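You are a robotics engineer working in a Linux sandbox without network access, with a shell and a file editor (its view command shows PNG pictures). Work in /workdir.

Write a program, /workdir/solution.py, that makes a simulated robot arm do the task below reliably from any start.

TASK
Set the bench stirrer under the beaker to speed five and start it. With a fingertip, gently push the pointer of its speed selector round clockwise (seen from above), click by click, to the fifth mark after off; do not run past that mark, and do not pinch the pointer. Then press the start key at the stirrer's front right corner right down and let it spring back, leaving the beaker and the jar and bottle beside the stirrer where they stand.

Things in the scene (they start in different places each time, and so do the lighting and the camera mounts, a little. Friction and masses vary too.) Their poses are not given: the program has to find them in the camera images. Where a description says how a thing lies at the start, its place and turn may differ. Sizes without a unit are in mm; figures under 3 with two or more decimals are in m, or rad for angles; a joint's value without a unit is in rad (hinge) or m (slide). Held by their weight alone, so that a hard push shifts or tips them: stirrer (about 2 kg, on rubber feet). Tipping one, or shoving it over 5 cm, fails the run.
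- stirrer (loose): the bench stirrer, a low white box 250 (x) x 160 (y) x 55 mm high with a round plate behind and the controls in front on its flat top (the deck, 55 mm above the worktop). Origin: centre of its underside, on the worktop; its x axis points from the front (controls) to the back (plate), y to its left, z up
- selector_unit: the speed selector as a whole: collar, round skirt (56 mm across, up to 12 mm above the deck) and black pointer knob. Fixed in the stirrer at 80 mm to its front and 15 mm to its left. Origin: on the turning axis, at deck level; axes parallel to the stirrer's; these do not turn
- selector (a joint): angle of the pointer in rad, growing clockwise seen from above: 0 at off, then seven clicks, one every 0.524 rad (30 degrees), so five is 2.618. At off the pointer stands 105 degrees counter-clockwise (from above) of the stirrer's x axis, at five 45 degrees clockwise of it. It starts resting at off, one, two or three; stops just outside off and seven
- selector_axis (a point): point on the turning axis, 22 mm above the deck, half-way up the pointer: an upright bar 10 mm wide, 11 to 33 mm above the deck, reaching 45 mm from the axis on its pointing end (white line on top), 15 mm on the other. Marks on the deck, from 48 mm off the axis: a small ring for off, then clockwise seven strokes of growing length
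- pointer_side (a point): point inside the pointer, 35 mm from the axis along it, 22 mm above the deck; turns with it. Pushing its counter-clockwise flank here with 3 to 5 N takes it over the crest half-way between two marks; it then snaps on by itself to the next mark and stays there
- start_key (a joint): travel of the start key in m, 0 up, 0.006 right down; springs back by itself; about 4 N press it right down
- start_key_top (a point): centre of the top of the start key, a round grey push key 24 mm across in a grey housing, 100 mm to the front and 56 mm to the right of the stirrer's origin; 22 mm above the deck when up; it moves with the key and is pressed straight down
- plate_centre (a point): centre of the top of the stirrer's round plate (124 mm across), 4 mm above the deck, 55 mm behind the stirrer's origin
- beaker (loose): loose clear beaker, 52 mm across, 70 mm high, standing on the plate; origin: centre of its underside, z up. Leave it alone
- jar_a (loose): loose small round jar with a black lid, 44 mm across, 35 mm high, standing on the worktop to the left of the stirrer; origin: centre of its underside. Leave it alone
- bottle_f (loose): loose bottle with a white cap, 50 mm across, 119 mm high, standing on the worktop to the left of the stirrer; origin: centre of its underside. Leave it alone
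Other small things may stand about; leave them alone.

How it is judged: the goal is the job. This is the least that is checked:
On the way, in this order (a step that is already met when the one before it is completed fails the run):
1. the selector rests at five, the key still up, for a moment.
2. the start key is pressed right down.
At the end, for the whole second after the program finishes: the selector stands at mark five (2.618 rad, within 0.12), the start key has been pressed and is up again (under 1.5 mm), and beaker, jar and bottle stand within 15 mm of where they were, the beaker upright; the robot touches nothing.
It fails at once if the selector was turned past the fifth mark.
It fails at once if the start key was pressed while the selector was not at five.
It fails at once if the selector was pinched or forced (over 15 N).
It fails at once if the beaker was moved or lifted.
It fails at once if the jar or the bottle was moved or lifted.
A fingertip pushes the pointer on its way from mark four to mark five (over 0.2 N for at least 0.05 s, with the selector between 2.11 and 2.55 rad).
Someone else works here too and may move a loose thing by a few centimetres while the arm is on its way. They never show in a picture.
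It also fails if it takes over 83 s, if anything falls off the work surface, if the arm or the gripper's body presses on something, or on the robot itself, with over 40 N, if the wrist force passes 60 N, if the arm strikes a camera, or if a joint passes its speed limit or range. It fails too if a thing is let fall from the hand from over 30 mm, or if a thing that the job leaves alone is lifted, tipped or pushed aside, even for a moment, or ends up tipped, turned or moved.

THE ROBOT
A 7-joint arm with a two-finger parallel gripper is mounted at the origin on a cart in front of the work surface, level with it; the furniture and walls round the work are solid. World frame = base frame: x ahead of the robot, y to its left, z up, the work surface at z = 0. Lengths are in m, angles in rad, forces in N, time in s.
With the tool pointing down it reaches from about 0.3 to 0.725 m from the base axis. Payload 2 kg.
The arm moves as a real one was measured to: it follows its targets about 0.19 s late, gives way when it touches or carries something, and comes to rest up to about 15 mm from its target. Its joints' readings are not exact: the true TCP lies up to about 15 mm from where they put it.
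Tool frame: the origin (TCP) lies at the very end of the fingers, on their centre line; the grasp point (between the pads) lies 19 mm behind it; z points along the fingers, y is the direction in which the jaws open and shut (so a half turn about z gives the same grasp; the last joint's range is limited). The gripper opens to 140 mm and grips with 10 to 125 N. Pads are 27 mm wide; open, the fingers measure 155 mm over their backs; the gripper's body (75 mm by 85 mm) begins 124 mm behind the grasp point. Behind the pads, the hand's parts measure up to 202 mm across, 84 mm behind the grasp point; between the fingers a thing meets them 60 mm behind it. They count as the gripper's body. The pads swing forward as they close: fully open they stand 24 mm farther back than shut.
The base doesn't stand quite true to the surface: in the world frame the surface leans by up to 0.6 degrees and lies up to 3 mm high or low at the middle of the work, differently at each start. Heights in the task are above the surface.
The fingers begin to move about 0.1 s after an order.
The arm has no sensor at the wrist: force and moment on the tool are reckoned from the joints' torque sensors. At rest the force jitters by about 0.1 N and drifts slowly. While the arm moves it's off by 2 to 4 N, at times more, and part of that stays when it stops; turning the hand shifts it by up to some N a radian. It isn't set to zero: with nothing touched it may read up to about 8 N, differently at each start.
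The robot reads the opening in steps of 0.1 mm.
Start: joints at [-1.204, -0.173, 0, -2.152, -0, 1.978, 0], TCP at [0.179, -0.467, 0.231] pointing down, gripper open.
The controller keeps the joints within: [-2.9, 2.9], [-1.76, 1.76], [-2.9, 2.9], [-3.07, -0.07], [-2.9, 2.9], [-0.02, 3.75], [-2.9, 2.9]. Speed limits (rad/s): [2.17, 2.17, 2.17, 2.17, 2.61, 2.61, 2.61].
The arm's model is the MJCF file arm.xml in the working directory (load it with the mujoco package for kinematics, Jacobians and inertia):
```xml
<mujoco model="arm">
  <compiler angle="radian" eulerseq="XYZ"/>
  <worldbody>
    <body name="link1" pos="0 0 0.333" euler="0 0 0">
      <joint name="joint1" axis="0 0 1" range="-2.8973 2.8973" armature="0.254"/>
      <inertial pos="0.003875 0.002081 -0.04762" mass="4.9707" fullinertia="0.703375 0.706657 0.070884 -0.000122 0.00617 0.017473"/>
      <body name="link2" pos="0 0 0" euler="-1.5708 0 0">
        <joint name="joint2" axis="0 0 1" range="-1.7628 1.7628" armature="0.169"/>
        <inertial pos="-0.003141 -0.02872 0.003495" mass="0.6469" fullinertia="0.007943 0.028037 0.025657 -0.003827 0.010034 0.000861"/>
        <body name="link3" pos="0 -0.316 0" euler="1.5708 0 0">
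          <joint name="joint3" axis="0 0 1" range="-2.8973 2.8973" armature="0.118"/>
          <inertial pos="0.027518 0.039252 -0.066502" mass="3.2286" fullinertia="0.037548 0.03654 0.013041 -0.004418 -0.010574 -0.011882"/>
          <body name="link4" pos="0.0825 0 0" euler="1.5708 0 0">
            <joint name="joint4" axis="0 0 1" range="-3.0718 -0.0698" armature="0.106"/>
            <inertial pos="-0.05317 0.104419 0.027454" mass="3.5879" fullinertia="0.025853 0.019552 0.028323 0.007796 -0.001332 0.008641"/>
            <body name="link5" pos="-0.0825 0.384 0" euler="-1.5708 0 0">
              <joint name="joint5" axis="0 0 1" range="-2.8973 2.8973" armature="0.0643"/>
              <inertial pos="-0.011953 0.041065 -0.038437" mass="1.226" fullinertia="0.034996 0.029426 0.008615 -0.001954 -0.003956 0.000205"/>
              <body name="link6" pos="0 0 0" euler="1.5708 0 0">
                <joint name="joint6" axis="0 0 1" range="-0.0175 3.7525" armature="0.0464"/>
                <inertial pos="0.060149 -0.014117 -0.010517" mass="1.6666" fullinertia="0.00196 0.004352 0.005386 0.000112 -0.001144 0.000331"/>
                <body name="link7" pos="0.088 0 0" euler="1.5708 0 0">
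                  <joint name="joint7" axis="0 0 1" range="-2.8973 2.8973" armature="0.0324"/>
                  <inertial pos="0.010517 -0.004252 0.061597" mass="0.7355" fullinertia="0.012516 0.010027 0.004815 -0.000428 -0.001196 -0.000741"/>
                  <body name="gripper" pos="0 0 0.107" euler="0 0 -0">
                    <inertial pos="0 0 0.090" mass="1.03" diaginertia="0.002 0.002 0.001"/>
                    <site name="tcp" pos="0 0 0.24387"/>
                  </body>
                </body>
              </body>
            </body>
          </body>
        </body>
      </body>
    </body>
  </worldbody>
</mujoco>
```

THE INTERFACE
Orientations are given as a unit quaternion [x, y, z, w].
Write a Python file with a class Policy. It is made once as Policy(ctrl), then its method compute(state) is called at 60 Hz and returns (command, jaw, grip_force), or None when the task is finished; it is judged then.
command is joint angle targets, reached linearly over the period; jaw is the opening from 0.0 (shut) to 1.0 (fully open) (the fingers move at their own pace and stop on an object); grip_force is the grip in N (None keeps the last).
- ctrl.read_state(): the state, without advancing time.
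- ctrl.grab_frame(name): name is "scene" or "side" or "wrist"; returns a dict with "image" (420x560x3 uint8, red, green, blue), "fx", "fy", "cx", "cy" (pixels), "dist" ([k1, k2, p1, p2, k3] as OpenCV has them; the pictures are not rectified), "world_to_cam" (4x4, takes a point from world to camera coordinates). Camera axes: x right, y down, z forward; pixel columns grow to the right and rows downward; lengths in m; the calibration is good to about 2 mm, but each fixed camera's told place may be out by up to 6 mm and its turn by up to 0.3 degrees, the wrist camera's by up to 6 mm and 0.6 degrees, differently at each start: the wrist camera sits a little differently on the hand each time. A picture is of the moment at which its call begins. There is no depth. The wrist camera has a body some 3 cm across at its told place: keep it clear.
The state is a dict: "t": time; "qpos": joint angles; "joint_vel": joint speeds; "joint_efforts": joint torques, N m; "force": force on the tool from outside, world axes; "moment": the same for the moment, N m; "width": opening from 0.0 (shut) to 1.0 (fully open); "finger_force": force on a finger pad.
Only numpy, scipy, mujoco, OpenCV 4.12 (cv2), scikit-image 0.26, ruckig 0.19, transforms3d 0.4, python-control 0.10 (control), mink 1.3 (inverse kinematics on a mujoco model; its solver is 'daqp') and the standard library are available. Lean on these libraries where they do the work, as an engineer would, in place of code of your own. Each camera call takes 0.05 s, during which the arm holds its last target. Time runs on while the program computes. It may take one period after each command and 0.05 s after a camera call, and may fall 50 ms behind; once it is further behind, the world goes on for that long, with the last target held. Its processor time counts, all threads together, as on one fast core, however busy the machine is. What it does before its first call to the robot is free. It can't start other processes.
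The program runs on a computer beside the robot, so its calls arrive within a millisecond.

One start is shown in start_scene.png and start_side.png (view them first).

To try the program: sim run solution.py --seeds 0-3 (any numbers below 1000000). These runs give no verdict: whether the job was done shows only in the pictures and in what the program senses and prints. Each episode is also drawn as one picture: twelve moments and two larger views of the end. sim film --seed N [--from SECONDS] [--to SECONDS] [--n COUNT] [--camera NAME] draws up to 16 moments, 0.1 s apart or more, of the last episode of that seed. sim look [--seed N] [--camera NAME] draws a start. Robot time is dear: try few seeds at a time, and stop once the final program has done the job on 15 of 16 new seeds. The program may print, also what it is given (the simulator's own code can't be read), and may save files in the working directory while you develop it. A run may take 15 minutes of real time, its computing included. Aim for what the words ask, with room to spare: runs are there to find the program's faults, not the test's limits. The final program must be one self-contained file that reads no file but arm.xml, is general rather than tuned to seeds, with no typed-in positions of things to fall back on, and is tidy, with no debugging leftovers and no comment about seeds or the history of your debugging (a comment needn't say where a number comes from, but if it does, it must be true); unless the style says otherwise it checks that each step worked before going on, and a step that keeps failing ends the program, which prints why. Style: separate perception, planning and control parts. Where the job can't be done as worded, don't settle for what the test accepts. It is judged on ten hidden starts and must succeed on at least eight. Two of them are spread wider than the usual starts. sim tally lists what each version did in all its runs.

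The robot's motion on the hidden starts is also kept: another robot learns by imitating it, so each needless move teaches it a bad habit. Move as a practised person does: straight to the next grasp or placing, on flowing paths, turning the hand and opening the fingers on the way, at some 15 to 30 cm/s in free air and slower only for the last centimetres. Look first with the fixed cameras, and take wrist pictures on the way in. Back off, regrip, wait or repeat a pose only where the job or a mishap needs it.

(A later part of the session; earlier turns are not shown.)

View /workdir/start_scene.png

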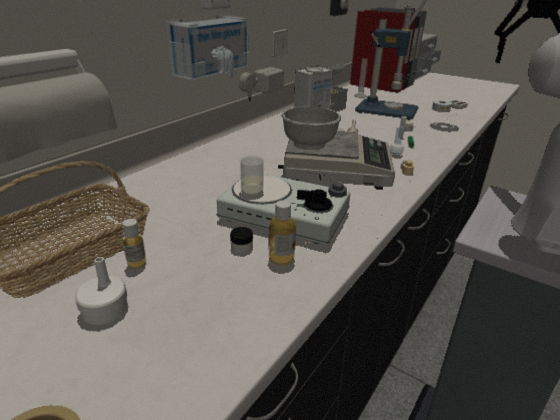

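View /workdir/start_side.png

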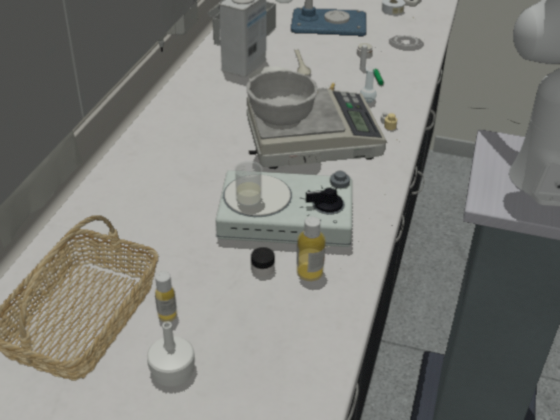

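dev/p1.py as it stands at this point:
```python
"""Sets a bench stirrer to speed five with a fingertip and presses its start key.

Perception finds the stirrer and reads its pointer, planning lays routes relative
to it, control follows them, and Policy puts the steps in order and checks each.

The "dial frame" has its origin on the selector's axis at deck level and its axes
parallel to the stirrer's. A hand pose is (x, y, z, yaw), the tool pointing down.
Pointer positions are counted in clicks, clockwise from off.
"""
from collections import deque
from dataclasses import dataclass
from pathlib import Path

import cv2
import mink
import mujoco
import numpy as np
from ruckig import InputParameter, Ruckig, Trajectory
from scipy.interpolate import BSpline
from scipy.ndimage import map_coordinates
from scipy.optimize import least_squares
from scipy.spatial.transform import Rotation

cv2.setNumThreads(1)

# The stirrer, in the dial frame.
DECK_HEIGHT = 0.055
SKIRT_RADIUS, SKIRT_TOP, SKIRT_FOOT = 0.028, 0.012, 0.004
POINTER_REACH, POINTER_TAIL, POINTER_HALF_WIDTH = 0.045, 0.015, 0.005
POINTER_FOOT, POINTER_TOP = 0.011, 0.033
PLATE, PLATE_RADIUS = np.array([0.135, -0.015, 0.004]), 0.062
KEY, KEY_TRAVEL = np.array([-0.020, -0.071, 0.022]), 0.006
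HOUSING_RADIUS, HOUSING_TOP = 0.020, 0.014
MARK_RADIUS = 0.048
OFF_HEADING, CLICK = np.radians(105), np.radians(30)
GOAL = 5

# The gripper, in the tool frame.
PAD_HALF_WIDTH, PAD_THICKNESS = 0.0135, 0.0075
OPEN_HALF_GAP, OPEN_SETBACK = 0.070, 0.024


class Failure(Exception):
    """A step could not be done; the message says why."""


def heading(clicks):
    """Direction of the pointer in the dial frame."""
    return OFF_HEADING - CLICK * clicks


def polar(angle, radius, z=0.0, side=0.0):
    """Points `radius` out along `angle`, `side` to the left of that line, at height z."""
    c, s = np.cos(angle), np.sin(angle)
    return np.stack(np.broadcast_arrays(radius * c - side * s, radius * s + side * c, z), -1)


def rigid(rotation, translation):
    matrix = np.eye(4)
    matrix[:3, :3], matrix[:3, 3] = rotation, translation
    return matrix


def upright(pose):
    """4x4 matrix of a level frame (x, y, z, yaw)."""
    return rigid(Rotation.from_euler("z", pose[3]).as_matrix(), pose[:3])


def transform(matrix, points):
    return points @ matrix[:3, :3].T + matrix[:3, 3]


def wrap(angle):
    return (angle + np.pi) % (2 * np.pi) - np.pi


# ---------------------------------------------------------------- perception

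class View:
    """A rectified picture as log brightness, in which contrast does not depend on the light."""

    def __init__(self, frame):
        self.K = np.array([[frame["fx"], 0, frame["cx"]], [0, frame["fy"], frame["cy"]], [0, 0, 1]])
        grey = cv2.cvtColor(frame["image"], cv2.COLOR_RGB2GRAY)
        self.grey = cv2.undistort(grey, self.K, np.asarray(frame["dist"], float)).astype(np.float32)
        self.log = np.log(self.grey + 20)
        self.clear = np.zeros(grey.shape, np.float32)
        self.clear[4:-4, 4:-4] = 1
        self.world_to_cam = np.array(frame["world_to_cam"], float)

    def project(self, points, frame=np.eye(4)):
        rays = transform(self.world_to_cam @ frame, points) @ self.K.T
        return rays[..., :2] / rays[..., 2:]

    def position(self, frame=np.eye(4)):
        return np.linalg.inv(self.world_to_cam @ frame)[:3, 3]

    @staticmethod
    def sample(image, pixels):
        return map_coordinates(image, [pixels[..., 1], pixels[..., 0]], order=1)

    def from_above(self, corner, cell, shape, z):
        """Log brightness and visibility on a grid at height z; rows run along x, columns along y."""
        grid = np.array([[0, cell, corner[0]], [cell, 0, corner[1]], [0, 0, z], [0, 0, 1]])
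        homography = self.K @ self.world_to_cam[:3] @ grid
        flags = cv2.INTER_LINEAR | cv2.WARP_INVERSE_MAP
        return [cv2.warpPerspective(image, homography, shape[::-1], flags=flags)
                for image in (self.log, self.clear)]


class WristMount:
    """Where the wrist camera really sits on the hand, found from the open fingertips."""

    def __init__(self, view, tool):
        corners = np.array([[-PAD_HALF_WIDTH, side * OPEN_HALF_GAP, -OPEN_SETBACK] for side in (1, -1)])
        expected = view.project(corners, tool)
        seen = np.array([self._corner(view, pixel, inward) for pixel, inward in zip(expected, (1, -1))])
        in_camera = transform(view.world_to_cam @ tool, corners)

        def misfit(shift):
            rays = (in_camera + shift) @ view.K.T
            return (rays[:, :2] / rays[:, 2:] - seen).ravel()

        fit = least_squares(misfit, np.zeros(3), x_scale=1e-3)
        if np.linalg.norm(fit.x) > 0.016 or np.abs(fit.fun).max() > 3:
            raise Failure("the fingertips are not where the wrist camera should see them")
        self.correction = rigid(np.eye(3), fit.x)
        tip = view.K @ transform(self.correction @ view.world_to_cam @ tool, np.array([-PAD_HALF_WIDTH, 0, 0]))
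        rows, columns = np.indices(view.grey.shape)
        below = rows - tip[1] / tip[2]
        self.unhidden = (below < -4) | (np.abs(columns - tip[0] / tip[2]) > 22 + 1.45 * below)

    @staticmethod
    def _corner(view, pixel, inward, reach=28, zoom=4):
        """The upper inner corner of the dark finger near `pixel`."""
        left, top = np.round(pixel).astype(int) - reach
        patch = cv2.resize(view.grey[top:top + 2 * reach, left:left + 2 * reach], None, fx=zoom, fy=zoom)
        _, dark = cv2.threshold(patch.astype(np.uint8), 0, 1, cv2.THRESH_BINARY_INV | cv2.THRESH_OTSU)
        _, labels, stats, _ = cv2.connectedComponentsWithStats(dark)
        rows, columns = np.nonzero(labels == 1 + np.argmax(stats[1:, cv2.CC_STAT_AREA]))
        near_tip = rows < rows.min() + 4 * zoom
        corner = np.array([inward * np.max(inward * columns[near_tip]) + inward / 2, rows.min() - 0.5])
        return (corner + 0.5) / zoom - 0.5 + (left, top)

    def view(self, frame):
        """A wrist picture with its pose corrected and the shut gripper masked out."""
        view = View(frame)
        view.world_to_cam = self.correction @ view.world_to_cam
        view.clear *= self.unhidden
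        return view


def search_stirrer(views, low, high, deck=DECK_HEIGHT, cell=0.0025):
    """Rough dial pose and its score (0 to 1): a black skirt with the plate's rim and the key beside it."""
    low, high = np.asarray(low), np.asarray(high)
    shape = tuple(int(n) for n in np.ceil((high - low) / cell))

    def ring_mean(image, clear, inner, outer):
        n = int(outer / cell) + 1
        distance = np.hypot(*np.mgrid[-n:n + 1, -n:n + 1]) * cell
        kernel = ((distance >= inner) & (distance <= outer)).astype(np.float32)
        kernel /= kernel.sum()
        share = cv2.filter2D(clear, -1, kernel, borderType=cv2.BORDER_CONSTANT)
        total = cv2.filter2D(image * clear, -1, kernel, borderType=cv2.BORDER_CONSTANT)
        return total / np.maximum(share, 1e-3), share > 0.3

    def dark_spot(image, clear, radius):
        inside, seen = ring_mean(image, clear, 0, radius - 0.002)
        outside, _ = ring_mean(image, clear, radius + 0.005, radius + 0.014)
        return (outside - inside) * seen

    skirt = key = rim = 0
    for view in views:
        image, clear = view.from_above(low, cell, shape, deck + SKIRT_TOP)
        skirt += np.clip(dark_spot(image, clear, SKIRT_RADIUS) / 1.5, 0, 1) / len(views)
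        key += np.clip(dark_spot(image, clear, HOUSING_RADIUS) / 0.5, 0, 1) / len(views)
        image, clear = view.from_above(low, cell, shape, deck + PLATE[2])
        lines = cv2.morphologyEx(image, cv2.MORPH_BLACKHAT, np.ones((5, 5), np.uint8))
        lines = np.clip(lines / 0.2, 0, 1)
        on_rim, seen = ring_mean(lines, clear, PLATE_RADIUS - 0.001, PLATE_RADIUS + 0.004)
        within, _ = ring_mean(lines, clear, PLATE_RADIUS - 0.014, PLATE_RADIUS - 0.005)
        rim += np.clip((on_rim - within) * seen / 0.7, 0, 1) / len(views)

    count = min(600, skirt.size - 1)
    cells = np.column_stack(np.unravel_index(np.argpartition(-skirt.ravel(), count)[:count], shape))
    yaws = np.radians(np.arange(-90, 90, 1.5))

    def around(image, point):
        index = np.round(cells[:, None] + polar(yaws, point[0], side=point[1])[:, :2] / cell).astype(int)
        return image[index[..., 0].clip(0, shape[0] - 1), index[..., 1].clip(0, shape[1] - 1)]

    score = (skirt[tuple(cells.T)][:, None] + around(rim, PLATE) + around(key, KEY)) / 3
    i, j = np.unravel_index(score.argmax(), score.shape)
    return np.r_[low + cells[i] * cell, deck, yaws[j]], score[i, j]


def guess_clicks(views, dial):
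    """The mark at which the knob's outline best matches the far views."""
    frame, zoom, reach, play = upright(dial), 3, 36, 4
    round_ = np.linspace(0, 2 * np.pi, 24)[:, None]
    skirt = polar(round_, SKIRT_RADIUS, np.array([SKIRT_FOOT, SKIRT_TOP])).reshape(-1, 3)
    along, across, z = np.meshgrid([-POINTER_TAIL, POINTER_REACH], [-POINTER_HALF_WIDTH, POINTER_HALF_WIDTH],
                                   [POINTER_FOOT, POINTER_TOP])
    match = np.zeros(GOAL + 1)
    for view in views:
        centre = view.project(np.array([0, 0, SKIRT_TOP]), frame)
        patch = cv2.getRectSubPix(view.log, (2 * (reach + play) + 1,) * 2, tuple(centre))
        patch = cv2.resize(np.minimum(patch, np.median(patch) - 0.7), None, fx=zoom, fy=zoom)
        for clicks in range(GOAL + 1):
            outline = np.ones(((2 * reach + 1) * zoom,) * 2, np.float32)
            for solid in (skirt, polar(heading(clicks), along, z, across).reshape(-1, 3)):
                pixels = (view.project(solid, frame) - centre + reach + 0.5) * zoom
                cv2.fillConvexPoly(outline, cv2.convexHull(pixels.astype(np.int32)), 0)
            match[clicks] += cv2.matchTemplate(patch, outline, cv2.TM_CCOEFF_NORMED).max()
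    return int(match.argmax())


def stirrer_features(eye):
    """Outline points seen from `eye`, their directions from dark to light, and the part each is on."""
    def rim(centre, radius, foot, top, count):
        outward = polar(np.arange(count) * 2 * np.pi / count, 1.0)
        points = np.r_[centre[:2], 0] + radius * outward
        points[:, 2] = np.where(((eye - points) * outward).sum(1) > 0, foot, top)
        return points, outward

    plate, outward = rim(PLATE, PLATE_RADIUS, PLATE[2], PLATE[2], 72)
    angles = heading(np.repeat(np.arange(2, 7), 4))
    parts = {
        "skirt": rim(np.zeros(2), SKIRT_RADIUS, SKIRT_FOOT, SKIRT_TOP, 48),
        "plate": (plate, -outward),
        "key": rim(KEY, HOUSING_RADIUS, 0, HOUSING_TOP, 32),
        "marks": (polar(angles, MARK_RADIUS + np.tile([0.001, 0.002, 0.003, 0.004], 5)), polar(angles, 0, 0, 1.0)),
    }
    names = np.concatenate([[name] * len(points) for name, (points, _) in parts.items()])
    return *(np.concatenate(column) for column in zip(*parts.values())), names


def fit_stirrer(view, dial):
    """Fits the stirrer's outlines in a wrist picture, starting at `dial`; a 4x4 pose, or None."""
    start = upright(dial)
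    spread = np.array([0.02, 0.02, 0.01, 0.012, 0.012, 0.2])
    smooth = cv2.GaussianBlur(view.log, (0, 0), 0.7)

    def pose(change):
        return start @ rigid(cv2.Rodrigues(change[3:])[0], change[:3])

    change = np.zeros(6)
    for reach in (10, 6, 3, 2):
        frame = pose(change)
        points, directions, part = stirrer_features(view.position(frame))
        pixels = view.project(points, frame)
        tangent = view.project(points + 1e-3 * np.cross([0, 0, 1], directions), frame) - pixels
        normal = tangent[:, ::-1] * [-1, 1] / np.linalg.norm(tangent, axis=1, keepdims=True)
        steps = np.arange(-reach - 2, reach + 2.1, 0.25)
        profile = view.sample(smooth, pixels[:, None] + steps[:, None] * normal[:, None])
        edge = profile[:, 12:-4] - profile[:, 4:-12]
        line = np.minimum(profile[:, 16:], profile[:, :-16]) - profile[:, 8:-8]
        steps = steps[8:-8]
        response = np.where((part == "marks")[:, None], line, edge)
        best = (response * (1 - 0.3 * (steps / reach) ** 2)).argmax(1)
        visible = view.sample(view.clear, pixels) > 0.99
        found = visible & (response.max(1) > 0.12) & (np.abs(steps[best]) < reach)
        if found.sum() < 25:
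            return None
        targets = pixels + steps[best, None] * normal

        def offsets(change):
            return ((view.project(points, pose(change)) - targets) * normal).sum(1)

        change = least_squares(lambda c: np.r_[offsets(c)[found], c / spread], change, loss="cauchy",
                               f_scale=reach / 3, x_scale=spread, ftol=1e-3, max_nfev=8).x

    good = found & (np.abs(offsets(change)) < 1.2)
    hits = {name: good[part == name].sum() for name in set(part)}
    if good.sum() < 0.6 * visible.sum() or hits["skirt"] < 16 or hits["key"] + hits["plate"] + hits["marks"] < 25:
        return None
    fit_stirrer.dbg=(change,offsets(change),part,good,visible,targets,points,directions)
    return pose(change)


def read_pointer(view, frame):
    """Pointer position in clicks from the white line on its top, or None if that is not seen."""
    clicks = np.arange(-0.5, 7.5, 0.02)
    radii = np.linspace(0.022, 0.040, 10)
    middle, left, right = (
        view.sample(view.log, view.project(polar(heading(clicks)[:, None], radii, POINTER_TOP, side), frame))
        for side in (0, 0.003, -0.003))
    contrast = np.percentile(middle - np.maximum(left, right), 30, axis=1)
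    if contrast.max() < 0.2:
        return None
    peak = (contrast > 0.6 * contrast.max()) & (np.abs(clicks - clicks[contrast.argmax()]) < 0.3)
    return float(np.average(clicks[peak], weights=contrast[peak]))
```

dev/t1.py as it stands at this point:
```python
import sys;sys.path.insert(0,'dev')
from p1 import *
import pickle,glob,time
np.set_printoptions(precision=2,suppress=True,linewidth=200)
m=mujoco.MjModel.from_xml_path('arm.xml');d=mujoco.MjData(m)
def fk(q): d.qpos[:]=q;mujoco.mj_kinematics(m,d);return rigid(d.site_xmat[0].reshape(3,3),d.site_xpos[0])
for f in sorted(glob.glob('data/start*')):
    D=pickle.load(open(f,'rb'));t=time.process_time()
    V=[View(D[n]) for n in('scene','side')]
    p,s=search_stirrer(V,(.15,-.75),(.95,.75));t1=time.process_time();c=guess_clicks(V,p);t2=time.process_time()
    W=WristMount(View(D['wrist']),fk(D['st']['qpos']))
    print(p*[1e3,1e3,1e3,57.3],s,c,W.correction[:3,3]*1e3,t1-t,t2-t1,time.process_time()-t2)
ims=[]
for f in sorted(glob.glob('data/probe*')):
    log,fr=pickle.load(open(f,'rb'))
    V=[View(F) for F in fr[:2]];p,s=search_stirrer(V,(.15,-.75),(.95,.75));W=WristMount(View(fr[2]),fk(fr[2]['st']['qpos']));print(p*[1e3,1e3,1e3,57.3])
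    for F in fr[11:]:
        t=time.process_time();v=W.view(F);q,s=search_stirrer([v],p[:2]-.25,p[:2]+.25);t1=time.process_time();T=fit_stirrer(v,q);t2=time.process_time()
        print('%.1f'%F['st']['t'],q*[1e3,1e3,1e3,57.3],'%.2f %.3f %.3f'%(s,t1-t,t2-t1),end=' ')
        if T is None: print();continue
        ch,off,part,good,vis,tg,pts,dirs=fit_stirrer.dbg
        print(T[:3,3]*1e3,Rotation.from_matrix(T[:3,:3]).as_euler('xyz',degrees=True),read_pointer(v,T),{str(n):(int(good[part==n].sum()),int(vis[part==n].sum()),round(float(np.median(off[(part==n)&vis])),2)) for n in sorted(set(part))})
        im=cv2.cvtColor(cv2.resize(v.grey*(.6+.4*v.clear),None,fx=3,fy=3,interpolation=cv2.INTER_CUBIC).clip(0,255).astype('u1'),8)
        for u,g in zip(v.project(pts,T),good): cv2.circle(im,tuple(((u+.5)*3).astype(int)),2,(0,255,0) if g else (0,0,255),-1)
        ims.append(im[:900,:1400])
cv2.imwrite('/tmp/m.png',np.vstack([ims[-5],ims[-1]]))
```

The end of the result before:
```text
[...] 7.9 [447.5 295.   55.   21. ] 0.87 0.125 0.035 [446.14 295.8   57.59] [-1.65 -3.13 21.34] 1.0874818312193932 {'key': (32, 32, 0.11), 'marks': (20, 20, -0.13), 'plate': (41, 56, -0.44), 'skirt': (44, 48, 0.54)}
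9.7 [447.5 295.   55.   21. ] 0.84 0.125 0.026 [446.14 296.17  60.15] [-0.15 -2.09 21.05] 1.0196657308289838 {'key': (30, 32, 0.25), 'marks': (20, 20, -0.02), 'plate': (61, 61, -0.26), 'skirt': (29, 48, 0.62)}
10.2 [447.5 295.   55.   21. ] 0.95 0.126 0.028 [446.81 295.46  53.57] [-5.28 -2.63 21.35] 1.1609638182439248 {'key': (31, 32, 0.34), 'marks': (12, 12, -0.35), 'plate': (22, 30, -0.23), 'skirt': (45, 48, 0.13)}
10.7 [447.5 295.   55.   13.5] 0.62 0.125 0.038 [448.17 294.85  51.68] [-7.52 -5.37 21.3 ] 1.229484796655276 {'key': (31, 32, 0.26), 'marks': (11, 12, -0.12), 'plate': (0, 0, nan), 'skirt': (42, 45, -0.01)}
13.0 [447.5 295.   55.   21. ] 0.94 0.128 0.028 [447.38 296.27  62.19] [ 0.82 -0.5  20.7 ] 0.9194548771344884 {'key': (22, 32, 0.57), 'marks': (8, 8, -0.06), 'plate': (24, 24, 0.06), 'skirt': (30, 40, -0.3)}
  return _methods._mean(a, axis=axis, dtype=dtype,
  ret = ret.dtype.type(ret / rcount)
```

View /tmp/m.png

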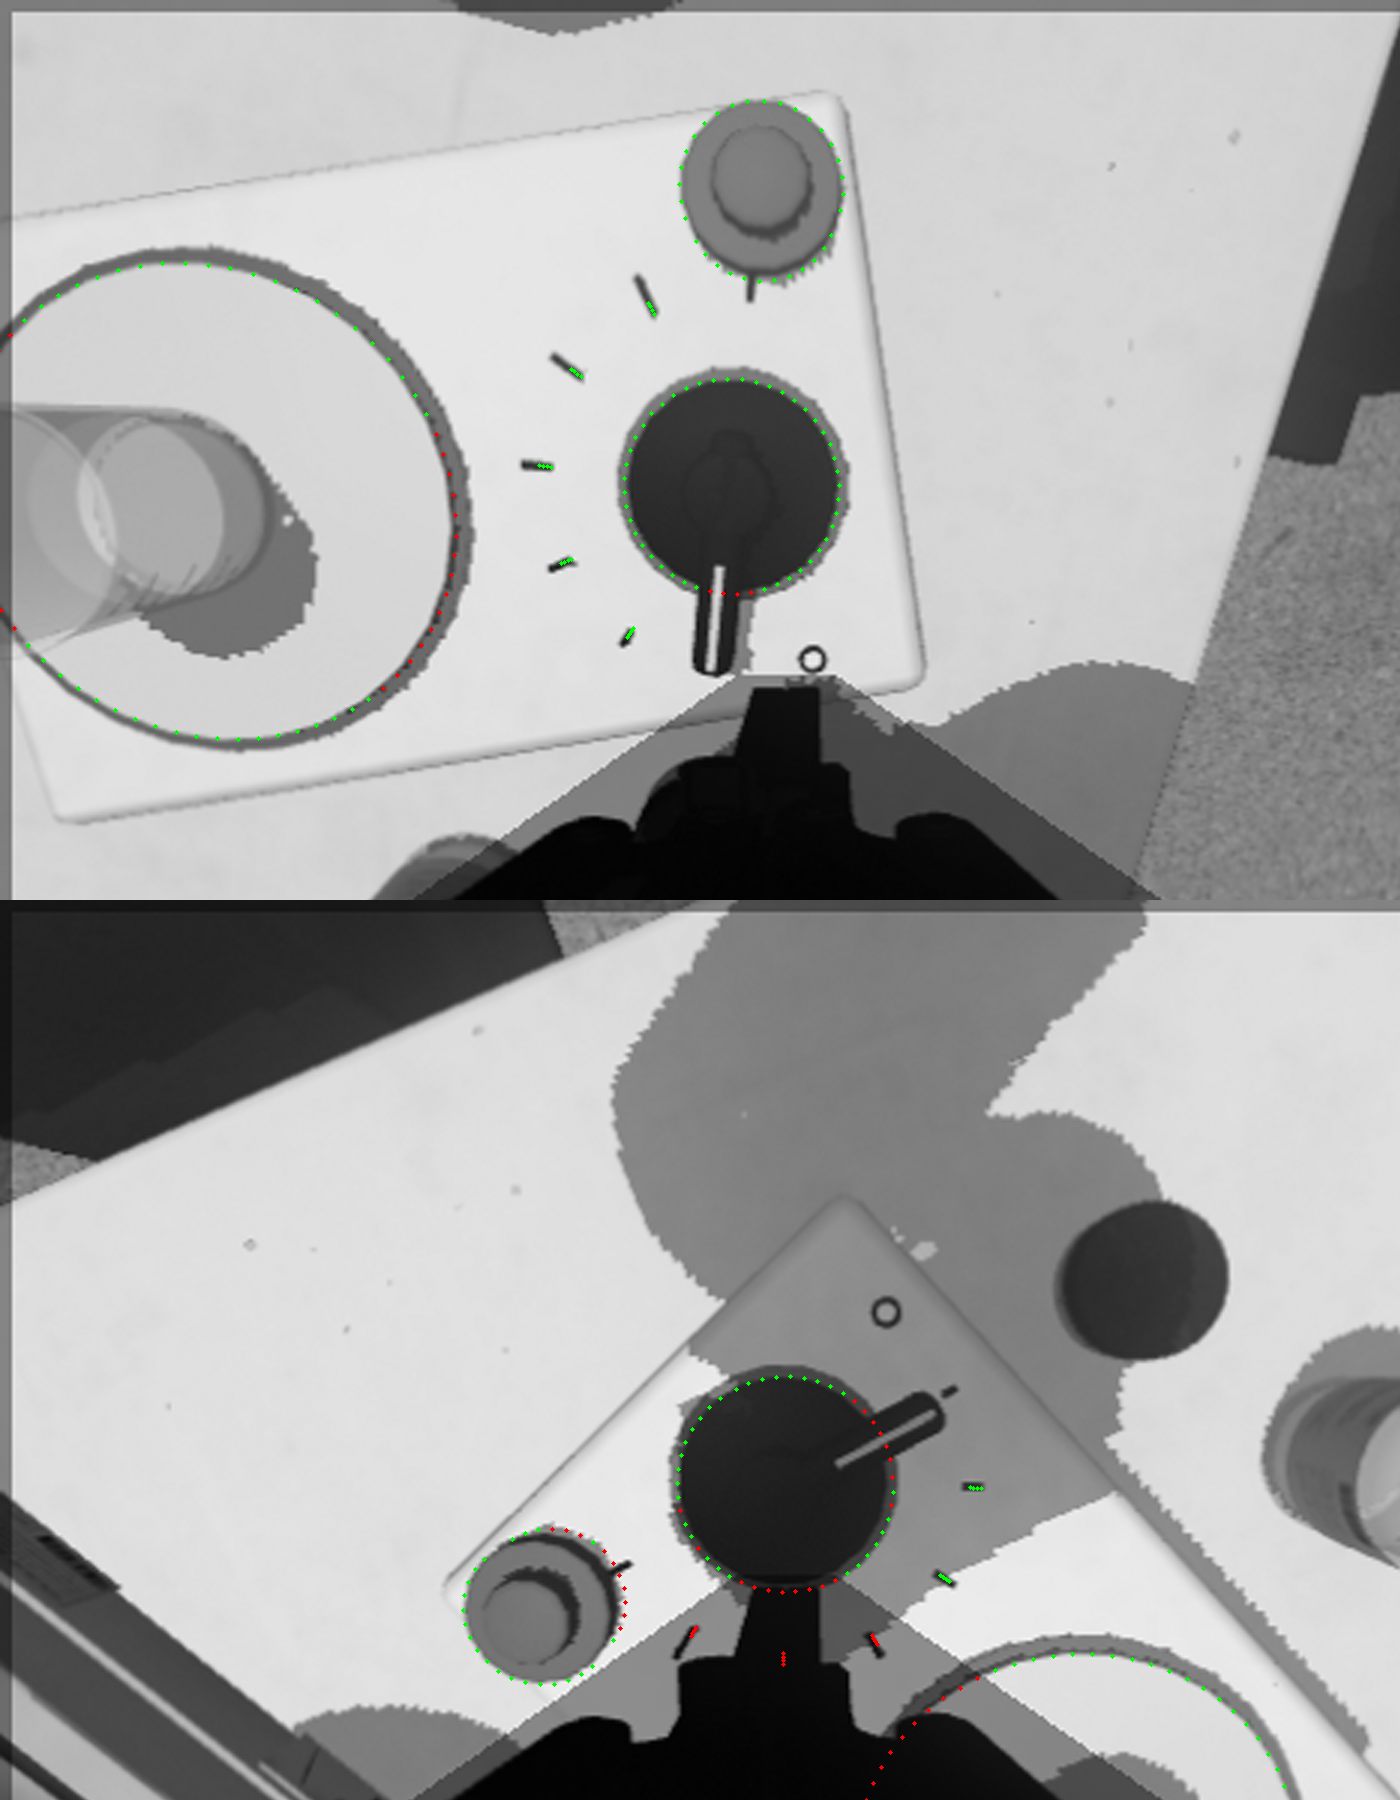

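```bash
cd /workdir; python - <<'E'
s=open('dev/p1.py').read()
a=s.index('def search_stirrer');b=s.index('def guess_clicks')
s=s[:a]+'''def search_stirrer(views, low, high, deck=DECK_HEIGHT, cell=0.0025):
    """Rough dial pose and its score (0 to 1): a black skirt with the plate's rim and the key beside it."""
    low, high = np.asarray(low), np.asarray(high)
    shape = tuple(int(n) for n in np.ceil((high - low) / cell))

    def dark_spot(image, clear, radius):
        inner, gap, outer = (2 * round(r / cell) + 1 for r in (0.7 * radius, radius + 0.002, radius + 0.012))
        (inside, near, far), (seen, seen_near, seen_far) = (
            [cv2.boxFilter(layer, -1, (n, n), normalize=False) for n in (inner, gap, outer)]
            for layer in (image * clear, clear))
        contrast = (far - near) / (seen_far - seen_near + 0.1) - inside / (seen + 0.1)
        return contrast * (seen > 0.4 * inner ** 2)

    skirt = key = lines = 0
    for view in views:
        image, clear = view.from_above(low, cell, shape, deck + SKIRT_TOP)
        skirt += np.clip(dark_spot(image, clear, SKIRT_RADIUS) / 1.5, 0, 1) / len(views)
        key += np.clip(dark_spot(image, clear, HOUSING_RADIUS) / 0.6, 0, 1) / len(views)
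        image, clear = view.from_above(low, cell, shape, deck + PLATE[2])
        thin = cv2.morphologyEx(image, cv2.MORPH_BLACKHAT, np.ones((5, 5), np.uint8))
        lines += np.clip(thin / 0.2, 0, 1) * clear / len(views)
    n = int(PLATE_RADIUS / cell) + 3
    off_rim = np.hypot(*np.mgrid[-n:n + 1, -n:n + 1]) * cell - PLATE_RADIUS
    on, within = np.abs(off_rim - 0.0015) < 0.0025, np.abs(off_rim + 0.01) < 0.005
    rim = np.clip(cv2.filter2D(lines, -1, on / on.sum() - within / within.sum()) / 0.7, 0, 1)

    count = 400
'''+s[s.index('    cells = np.column_stack'):]
a=s.index('        def offsets(change)');b=s.index('    good = found')
s=s[:a]+'''        def offsets(change):
            return ((view.project(points, pose(change)) - targets) * normal).sum(1)

        def misfit(change):
            off = offsets(change)[found]
            return np.r_[off / np.hypot(1, 2 * off / reach), change / spread]

        change = least_squares(misfit, change, x_scale=spread, ftol=1e-3, max_nfev=6).x

'''+s[b:]
s=s.replace("np.array([0.02, 0.02, 0.01, 0.012, 0.012, 0.2])","np.array([0.02, 0.02, 0.02, 0.006, 0.006, 0.2])").replace("targets,points,directions)","targets,points,directions,normal,found)").replace("pts,dirs","pts,dirs,nrm,fnd")
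open('dev/p1.py','w').write(s)
E
sed -i 's/pts,dirs=/pts,dirs,nrm,fnd=/' dev/t1.py; python dev/t1.py 2>/dev/null
cat > dev/bundle.py <<'E'
import sys;sys.path.insert(0,'dev')
from p1 import *
import pickle,glob
np.set_printoptions(precision=2,suppress=True,linewidth=200)
m=mujoco.MjModel.from_xml_path('arm.xml');d=mujoco.MjData(m)
def fk(q): d.qpos[:]=q;mujoco.mj_kinematics(m,d);return rigid(d.site_xmat[0].reshape(3,3),d.site_xpos[0])
obs=[]
for k,f in enumerate(sorted(glob.glob('data/probe*'))):
    log,fr=pickle.load(open(f,'rb'))
    V=[View(F) for F in fr[:2]];p,s=search_stirrer(V,(.15,-.75),(.95,.75));W=WristMount(View(fr[2]),fk(fr[2]['st']['qpos']))
    for F in fr[12:]:
        v=W.view(F);q,s=search_stirrer([v],p[:2]-.25,p[:2]+.25);T=fit_stirrer(v,q)
        if T is None: continue
        obs.append((k,v,T,fit_stirrer.dbg))
x0=np.r_[28,12,4,62,4,20,14,0, np.zeros(12), np.concatenate([np.r_[T[:3,3]*1e3,np.degrees(np.arctan2(T[1,0],T[0,0]))] for _,_,T,_ in obs])]
def res(x):
    o=[]
    for i,(k,v,T,(ch,off,part,good,vis,tg,pts,dirs,nrm,fnd)) in enumerate(obs):
        P=pts.copy();g=x[:8]*1e-3;r=np.radians(x[8+6*k:14+6*k]);p=x[20+4*i:24+4*i]
        s=part=='skirt';P[s]=dirs[s]*g[0];P[s,2]=np.where(pts[s,2]>.008,g[1],g[2])
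        s=part=='plate';P[s]=PLATE-dirs[s]*g[3];P[s,2]=g[4]
        s=part=='key';P[s]=KEY+dirs[s]*g[5];P[s,2]=np.where(pts[s,2]>.008,g[6],g[7])
        F=rigid(cv2.Rodrigues(r[:3])[0]@Rotation.from_euler('z',p[3],degrees=True).as_matrix(),p[:3]*1e-3)
        u=transform(rigid(cv2.Rodrigues(r[3:])[0],0)@v.world_to_cam@F,P)@v.K.T
        o.append(((u[:,:2]/u[:,2:]-tg)*nrm).sum(1)[fnd])
    return np.r_[np.concatenate(o),x[8:20]/1.,(x[4]-4)*1]
r=least_squares(res,x0,loss='cauchy',f_scale=.5);print(r.x[:8]);print(r.x[8:20].reshape(2,6));print(r.x[20:].reshape(-1,4),np.median(abs(r.fun)))
E
python dev/bundle.py
```

```text
[432.5 302.5  55.   19.5] 0.73037624 1 [-3.57  3.17 -0.18] 0.10083411000000009 0.1256976649999999 0.009478615999999995
[337.5 435.   55.    7.5] 0.9012225 2 [ 0.5   0.85 -2.77] 0.09356079999999989 0.12379849200000015 0.009399139999999973
[455.  362.5  55.   -7.5] 0.6244199 2 [2.05 4.24 2.25] 0.09528571199999991 0.12513953199999994 0.00845949800000012
[412.5 400.   55.  -10.5] 0.6683841 2 [ 1.91  4.13 -1.05] 0.09249099400000005 0.125337107 0.008584686999999924
[420. 410.  55.  15.] 0.93465036 1 [ 2.22 -4.29  1.36] 0.095710709 0.12558708399999974 0.008707777000000139
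[457.5 370.   55.   -6. ] 0.7185221 3 [ 0.57 -1.76  4.28] 0.09325852300000026 0.12511438499999983 0.008702678999999769
[412.5 400.   55.  -10.5]
3.8 [567.5 155.   55.   18. ] 0.37 0.021 0.003 
4.2 [570.  152.5  55.   12. ] 0.48 0.020 0.002 
4.7 [427.5 397.5  55.   -7.5] 0.87 0.021 0.032 [426.84 398.33  69.06] [ 0.18 -0.73 -8.16] 2.00947733786049 {'key': (24, 32, 0.79), 'marks': (20, 20, 0.23), 'plate': (71, 72, -0.03), 'skirt': (32, 48, 0.63)}
5.9 [427.5 397.5  55.   -7.5] 0.86 0.021 0.031 [426.42 398.98  68.52] [ 0.17 -0.61 -8.26] 2.0003620623509573 {'key': (22, 32, 0.8), 'marks': (20, 20, 0.5), 'plate': (72, 72, 0.13), 'skirt': (33, 48, 0.33)}
7.9 [425.  397.5  55.   -7.5] 0.84 0.021 0.035 [424.84 399.05  68.87] [ 0.16 -0.59 -8.25] 2.0084323680034792 {'key': (17, 32, 1.12), 'marks': (20, 20, 0.41), 'plate': (63, 63, 0.05), 'skirt': (33, 48, 0.45)}
9.7 [425.  397.5  55.   -7.5] 0.85 0.020 0.032 [424.89 398.79  68.13] [ 0.19 -0.69 -8.13] 1.9995706021003479 {'key': (18, 32, 1.04), 'marks': (17, 20, 0.44), 'plate': (64, 64, 0.1), 'skirt': (34, 48, 0.32)}
10.2 [427.5 395.   55.   -7.5] 0.85 0.020 0.033 [424.83 398.65  68.05] [ 0.06 -0.83 -8.05] 2.0074783283844977 {'key': (16, 32, 1.08), 'marks': (16, 16, 0.38), 'plate': (55, 57, 0.22), 'skirt': (32, 48, 0.44)}
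10.7 [430.  400.   55.  -10.5] 0.81 0.020 0.031 [425.78 398.52  64.07] [-0.06 -0.36 -8.5 ] None {'key': (22, 32, 1.06), 'marks': (12, 12, -0.05), 'plate': (24, 29, 0.02), 'skirt': (36, 48, 0.1)}
13.0 [422.5 402.5  55.   -1.5] 0.67 0.020 0.025 [425.68 397.25  57.3 ] [-0.2   0.01 -8.16] 2.011752700631586 {'key': (22, 32, -0.01), 'marks': (4, 8, 0.02), 'plate': (0, 0, nan), 'skirt': (44, 48, 0.5)}
[432.5 302.5  55.   19.5]
3.8 [402.5  52.5  55.   13.5] 0.39 0.021 0.029 
4.2 [452.5 295.   55.   21. ] 0.78 0.021 0.026 [448.53 293.74  67.07] [-0.11 -0.42 20.96] None {'key': (29, 32, 0.43), 'marks': (12, 12, 0.29), 'plate': (51, 51, -0.14), 'skirt': (21, 24, -0.05)}
4.7 [447.5 295.   55.   21. ] 0.78 0.021 0.027 [447.58 295.46  64.83] [ 0.05 -0.7  20.83] 0.9581614074117624 {'key': (32, 32, 0.43), 'marks': (20, 20, 0.15), 'plate': (72, 72, -0.13), 'skirt': (40, 48, 0.34)}
5.9 [447.5 295.   55.   21. ] 0.78 0.020 0.029 [447.13 296.    64.67] [ 0.08 -0.67 20.79] 0.9496546812553024 {'key': (32, 32, 0.47), 'marks': (20, 20, 0.31), 'plate': (72, 72, -0.04), 'skirt': (40, 48, 0.18)}
7.9 [447.5 295.   55.   21. ] 0.77 0.021 0.031 [445.87 296.23  64.86] [ 0.1  -0.52 20.98] 0.9495129833784712 {'key': (23, 32, 0.73), 'marks': (20, 20, 0.44), 'plate': (58, 58, -0.05), 'skirt': (38, 48, 0.16)}
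9.7 [447.5 295.   55.   21. ] 0.76 0.020 0.032 [445.77 296.21  64.54] [ 0.02 -0.73 20.99] 0.9513571298274333 {'key': (22, 32, 0.69), 'marks': (20, 20, 0.17), 'plate': (61, 61, -0.07), 'skirt': (38, 48, 0.31)}
10.2 [450.  297.5  55.   19.5] 0.74 0.021 0.031 [445.81 296.76  63.57] [-0.14 -0.69 20.74] 0.9587434735614817 {'key': (27, 32, 0.92), 'marks': (12, 12, 0.5), 'plate': (31, 31, -0.23), 'skirt': (38, 48, 0.43)}
10.7 [447.5 295.   55.   18. ] 0.60 0.020 0.025 [446.71 296.26  59.5 ] [-0.05 -0.05 20.64] 0.9492230989211086 {'key': (25, 32, 0.27), 'marks': (12, 12, -0.04), 'plate': (0, 0, nan), 'skirt': (33, 44, 0.22)}
13.0 [450.  297.5  55.   21. ] 0.76 0.020 0.029 [447.29 296.72  62.52] [ 0.17 -0.25 20.49] 0.9097014380284576 {'key': (22, 32, 0.69), 'marks': (8, 8, 0.2), 'plate': (24, 24, -0.02), 'skirt': (31, 40, -0.41)}
[27.52 12.32  1.32 61.74  4.06 19.73 11.88  1.66]
[[-0.24 -0.51 -0.   -0.78 -1.5  -0.03]
 [ 0.12 -0.63  0.   -0.28 -0.35 -0.07]]
[[419.03 392.83  65.56  -7.95]
 [418.94 392.82  65.75  -7.96]
 [418.45 393.81  65.75  -7.94]
 [416.8  396.69  64.27  -7.85]
 [416.77 400.3   63.31  -7.8 ]
 [418.97 403.55  61.28  -7.92]
 [424.67 405.88  59.1   -7.65]
 [446.62 292.28  64.43  20.92]
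 [445.64 293.38  64.1   20.9 ]
 [445.33 293.75  64.13  20.89]
 [444.27 294.46  63.94  20.97]
 [443.63 295.26  63.63  20.94]
 [443.42 296.51  63.39  20.89]
 [444.34 297.3   61.75  20.91]
 [446.45 298.33  62.87  20.72]] 0.20311919309455423
```

```bash
cd /workdir; python - <<'E'
s=open('dev/bundle.py').read()
s=s.replace("u=transform(rigid(cv2.Rodrigues(r[3:])[0],0)@v.world_to_cam@F,P)@v.K.T","Rc=cv2.Rodrigues(r[3:])[0];tp=np.array([0,.01,.22]);u=transform(rigid(Rc,tp-Rc@tp)@v.world_to_cam@F,P)@v.K.T")
s=s.replace("return np.r_[np.concatenate(o),x[8:20]/1.,(x[4]-4)*1]","Z=x[20:].reshape(-1,4);K=np.array([o_[0] for o_ in obs]);c=np.concatenate([(Z[K==k]-Z[K==k].mean(0)).ravel() for k in(0,1)]);return np.r_[np.concatenate(o),x[8:20]/1.,(x[4]-4)*1,c*.5]")
s+='''
ims=[]
for k,v,T,_ in [obs[i] for i in (1,2,6,8,9,14)]:
    g=np.linspace(-.11,.07,600);X,Y=np.meshgrid(g[::-1]+.0,g[::-1],indexing='ij');P=np.stack([X+.01,Y,0*X],-1)
    ims.append((v.sample(v.grey,v.project(P,T))/255)**.6*255)
cv2.imwrite('/tmp/m.png',np.vstack([np.hstack(ims[:3]),np.hstack(ims[3:])]))
'''
open('dev/bundle.py','w').write(s)
E
python dev/bundle.py
```

View /tmp/m.png

```text
[27.5  12.05  1.11 61.74  4.05 19.74 11.73  1.56]
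[[-0.1  -0.68 -0.   -0.68 -1.76  1.99]
 [ 0.27 -0.57  0.   -0.17 -0.75  1.56]]
[[424.69 397.84  66.11  -5.92]
 [425.07 397.98  66.26  -5.92]
 [424.49 398.79  66.06  -5.89]
 [424.17 398.83  64.92  -5.82]
 [424.14 398.86  64.18  -5.78]
 [424.61 398.68  62.32  -5.89]
 [425.15 398.6   60.42  -5.61]
 [446.8  294.89  64.64  22.58]
 [447.   296.05  64.18  22.57]
 [447.01 296.36  64.16  22.57]
 [446.1  296.85  63.98  22.66]
 [446.05 296.88  63.87  22.62]
 [446.07 296.91  63.79  22.55]
 [446.59 296.5   62.39  22.56]
 [447.23 296.27  63.41  22.4 ]] 0.20317997465431686
[ WARN:0@13.635] global loadsave.cpp:1063 imwrite_ Unsupported depth image for selected encoder is fallbacked to CV_8U.
```

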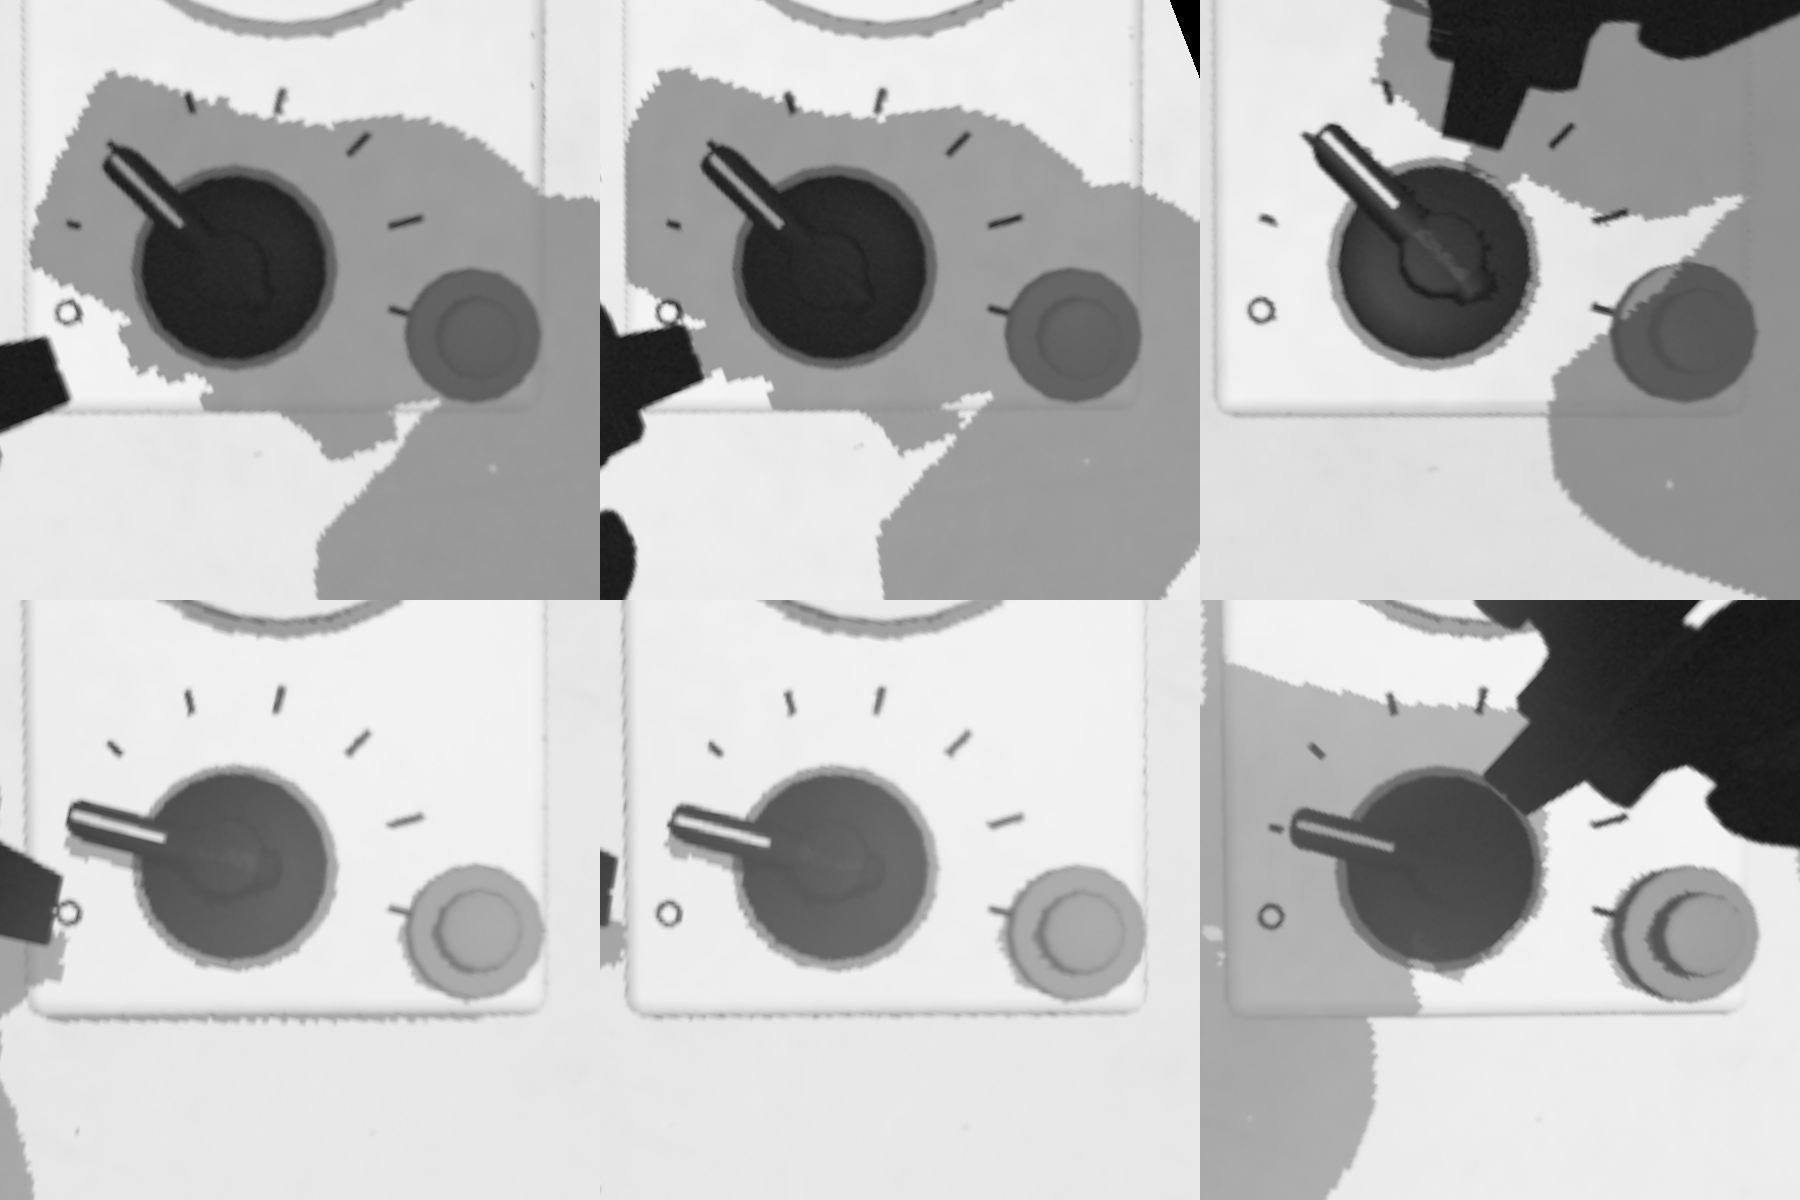

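```bash
cd /workdir; python - <<'E'
s=open('dev/bundle.py').read()
s=s[:s.index('ims=[]')]
s=s.replace("def res(x):","x0=np.r_[x0,0,0,0,0,0,0]\ndef res(x):\n    e=x[-6:]*MASK;x=x[:-6]")
s=s.replace("@F,P)@v.K.T","@F,P);u=u/u[:,2:];u[:,:2]*=(1+e[0]*.01)*(1+e[1]*.01*(u[:,:2]**2).sum(1,keepdims=True));u=u@v.K.T")
s=s.replace("P[s,2]=g[4]","P[s,2]=g[4];P[s,:2]+=e[2:4]*1e-3").replace("P[s]=KEY+dirs[s]*g[5]","P[s]=KEY+dirs[s]*g[5]+np.r_[e[4:6],0]*1e-3")
s=s[:s.index('r=least_squares')]+'''
for MASK in ([1,1,0,0,0,0],[0,0,1,1,1,1]):
  r=least_squares(res,x0,loss='cauchy',f_scale=.5,max_nfev=25);print(r.x[:8],r.x[-6:]*MASK,r.cost);print(r.x[8:20].reshape(2,6));print(r.x[20:-6].reshape(-1,4)[:,2],np.median(abs(r.fun)))
'''
s=s.replace("x[8:20]/1.","x[8:20]/np.tile([1,1,1,.4,.4,.4],2)")
open('dev/bundle2.py','w').write(s)
E
python dev/bundle2.py
```

```text
[27.48 12.21  0.89 61.75  4.02 19.74 11.61  1.25] [ 1.7   0.31  0.   -0.   -0.   -0.  ] 110.03994803707471
[[-0.06 -0.65 -0.   -0.54 -1.19  0.03]
 [ 0.2  -0.49  0.   -0.1  -0.29  0.02]]
[61.08 61.24 61.8  60.64 59.87 58.02 56.08 59.28 59.2  59.28 59.76 59.53 59.36 58.06 58.63] 0.20487403533140675
[27.94 10.84  0.69 62.15  3.98 19.93 10.85  0.45] [ 0.    0.    0.84  0.51  0.16 -1.05] 109.14322134266507
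[[-0.07 -0.71 -2.01 -0.61 -1.29  0.06]
 [ 0.24 -0.68  0.   -0.12 -0.39  0.06]]
[64.15 64.33 64.51 63.32 62.58 60.49 57.88 62.08 61.87 61.88 62.06 61.89 61.6  60.44 61.52] 0.2118737781075276
```

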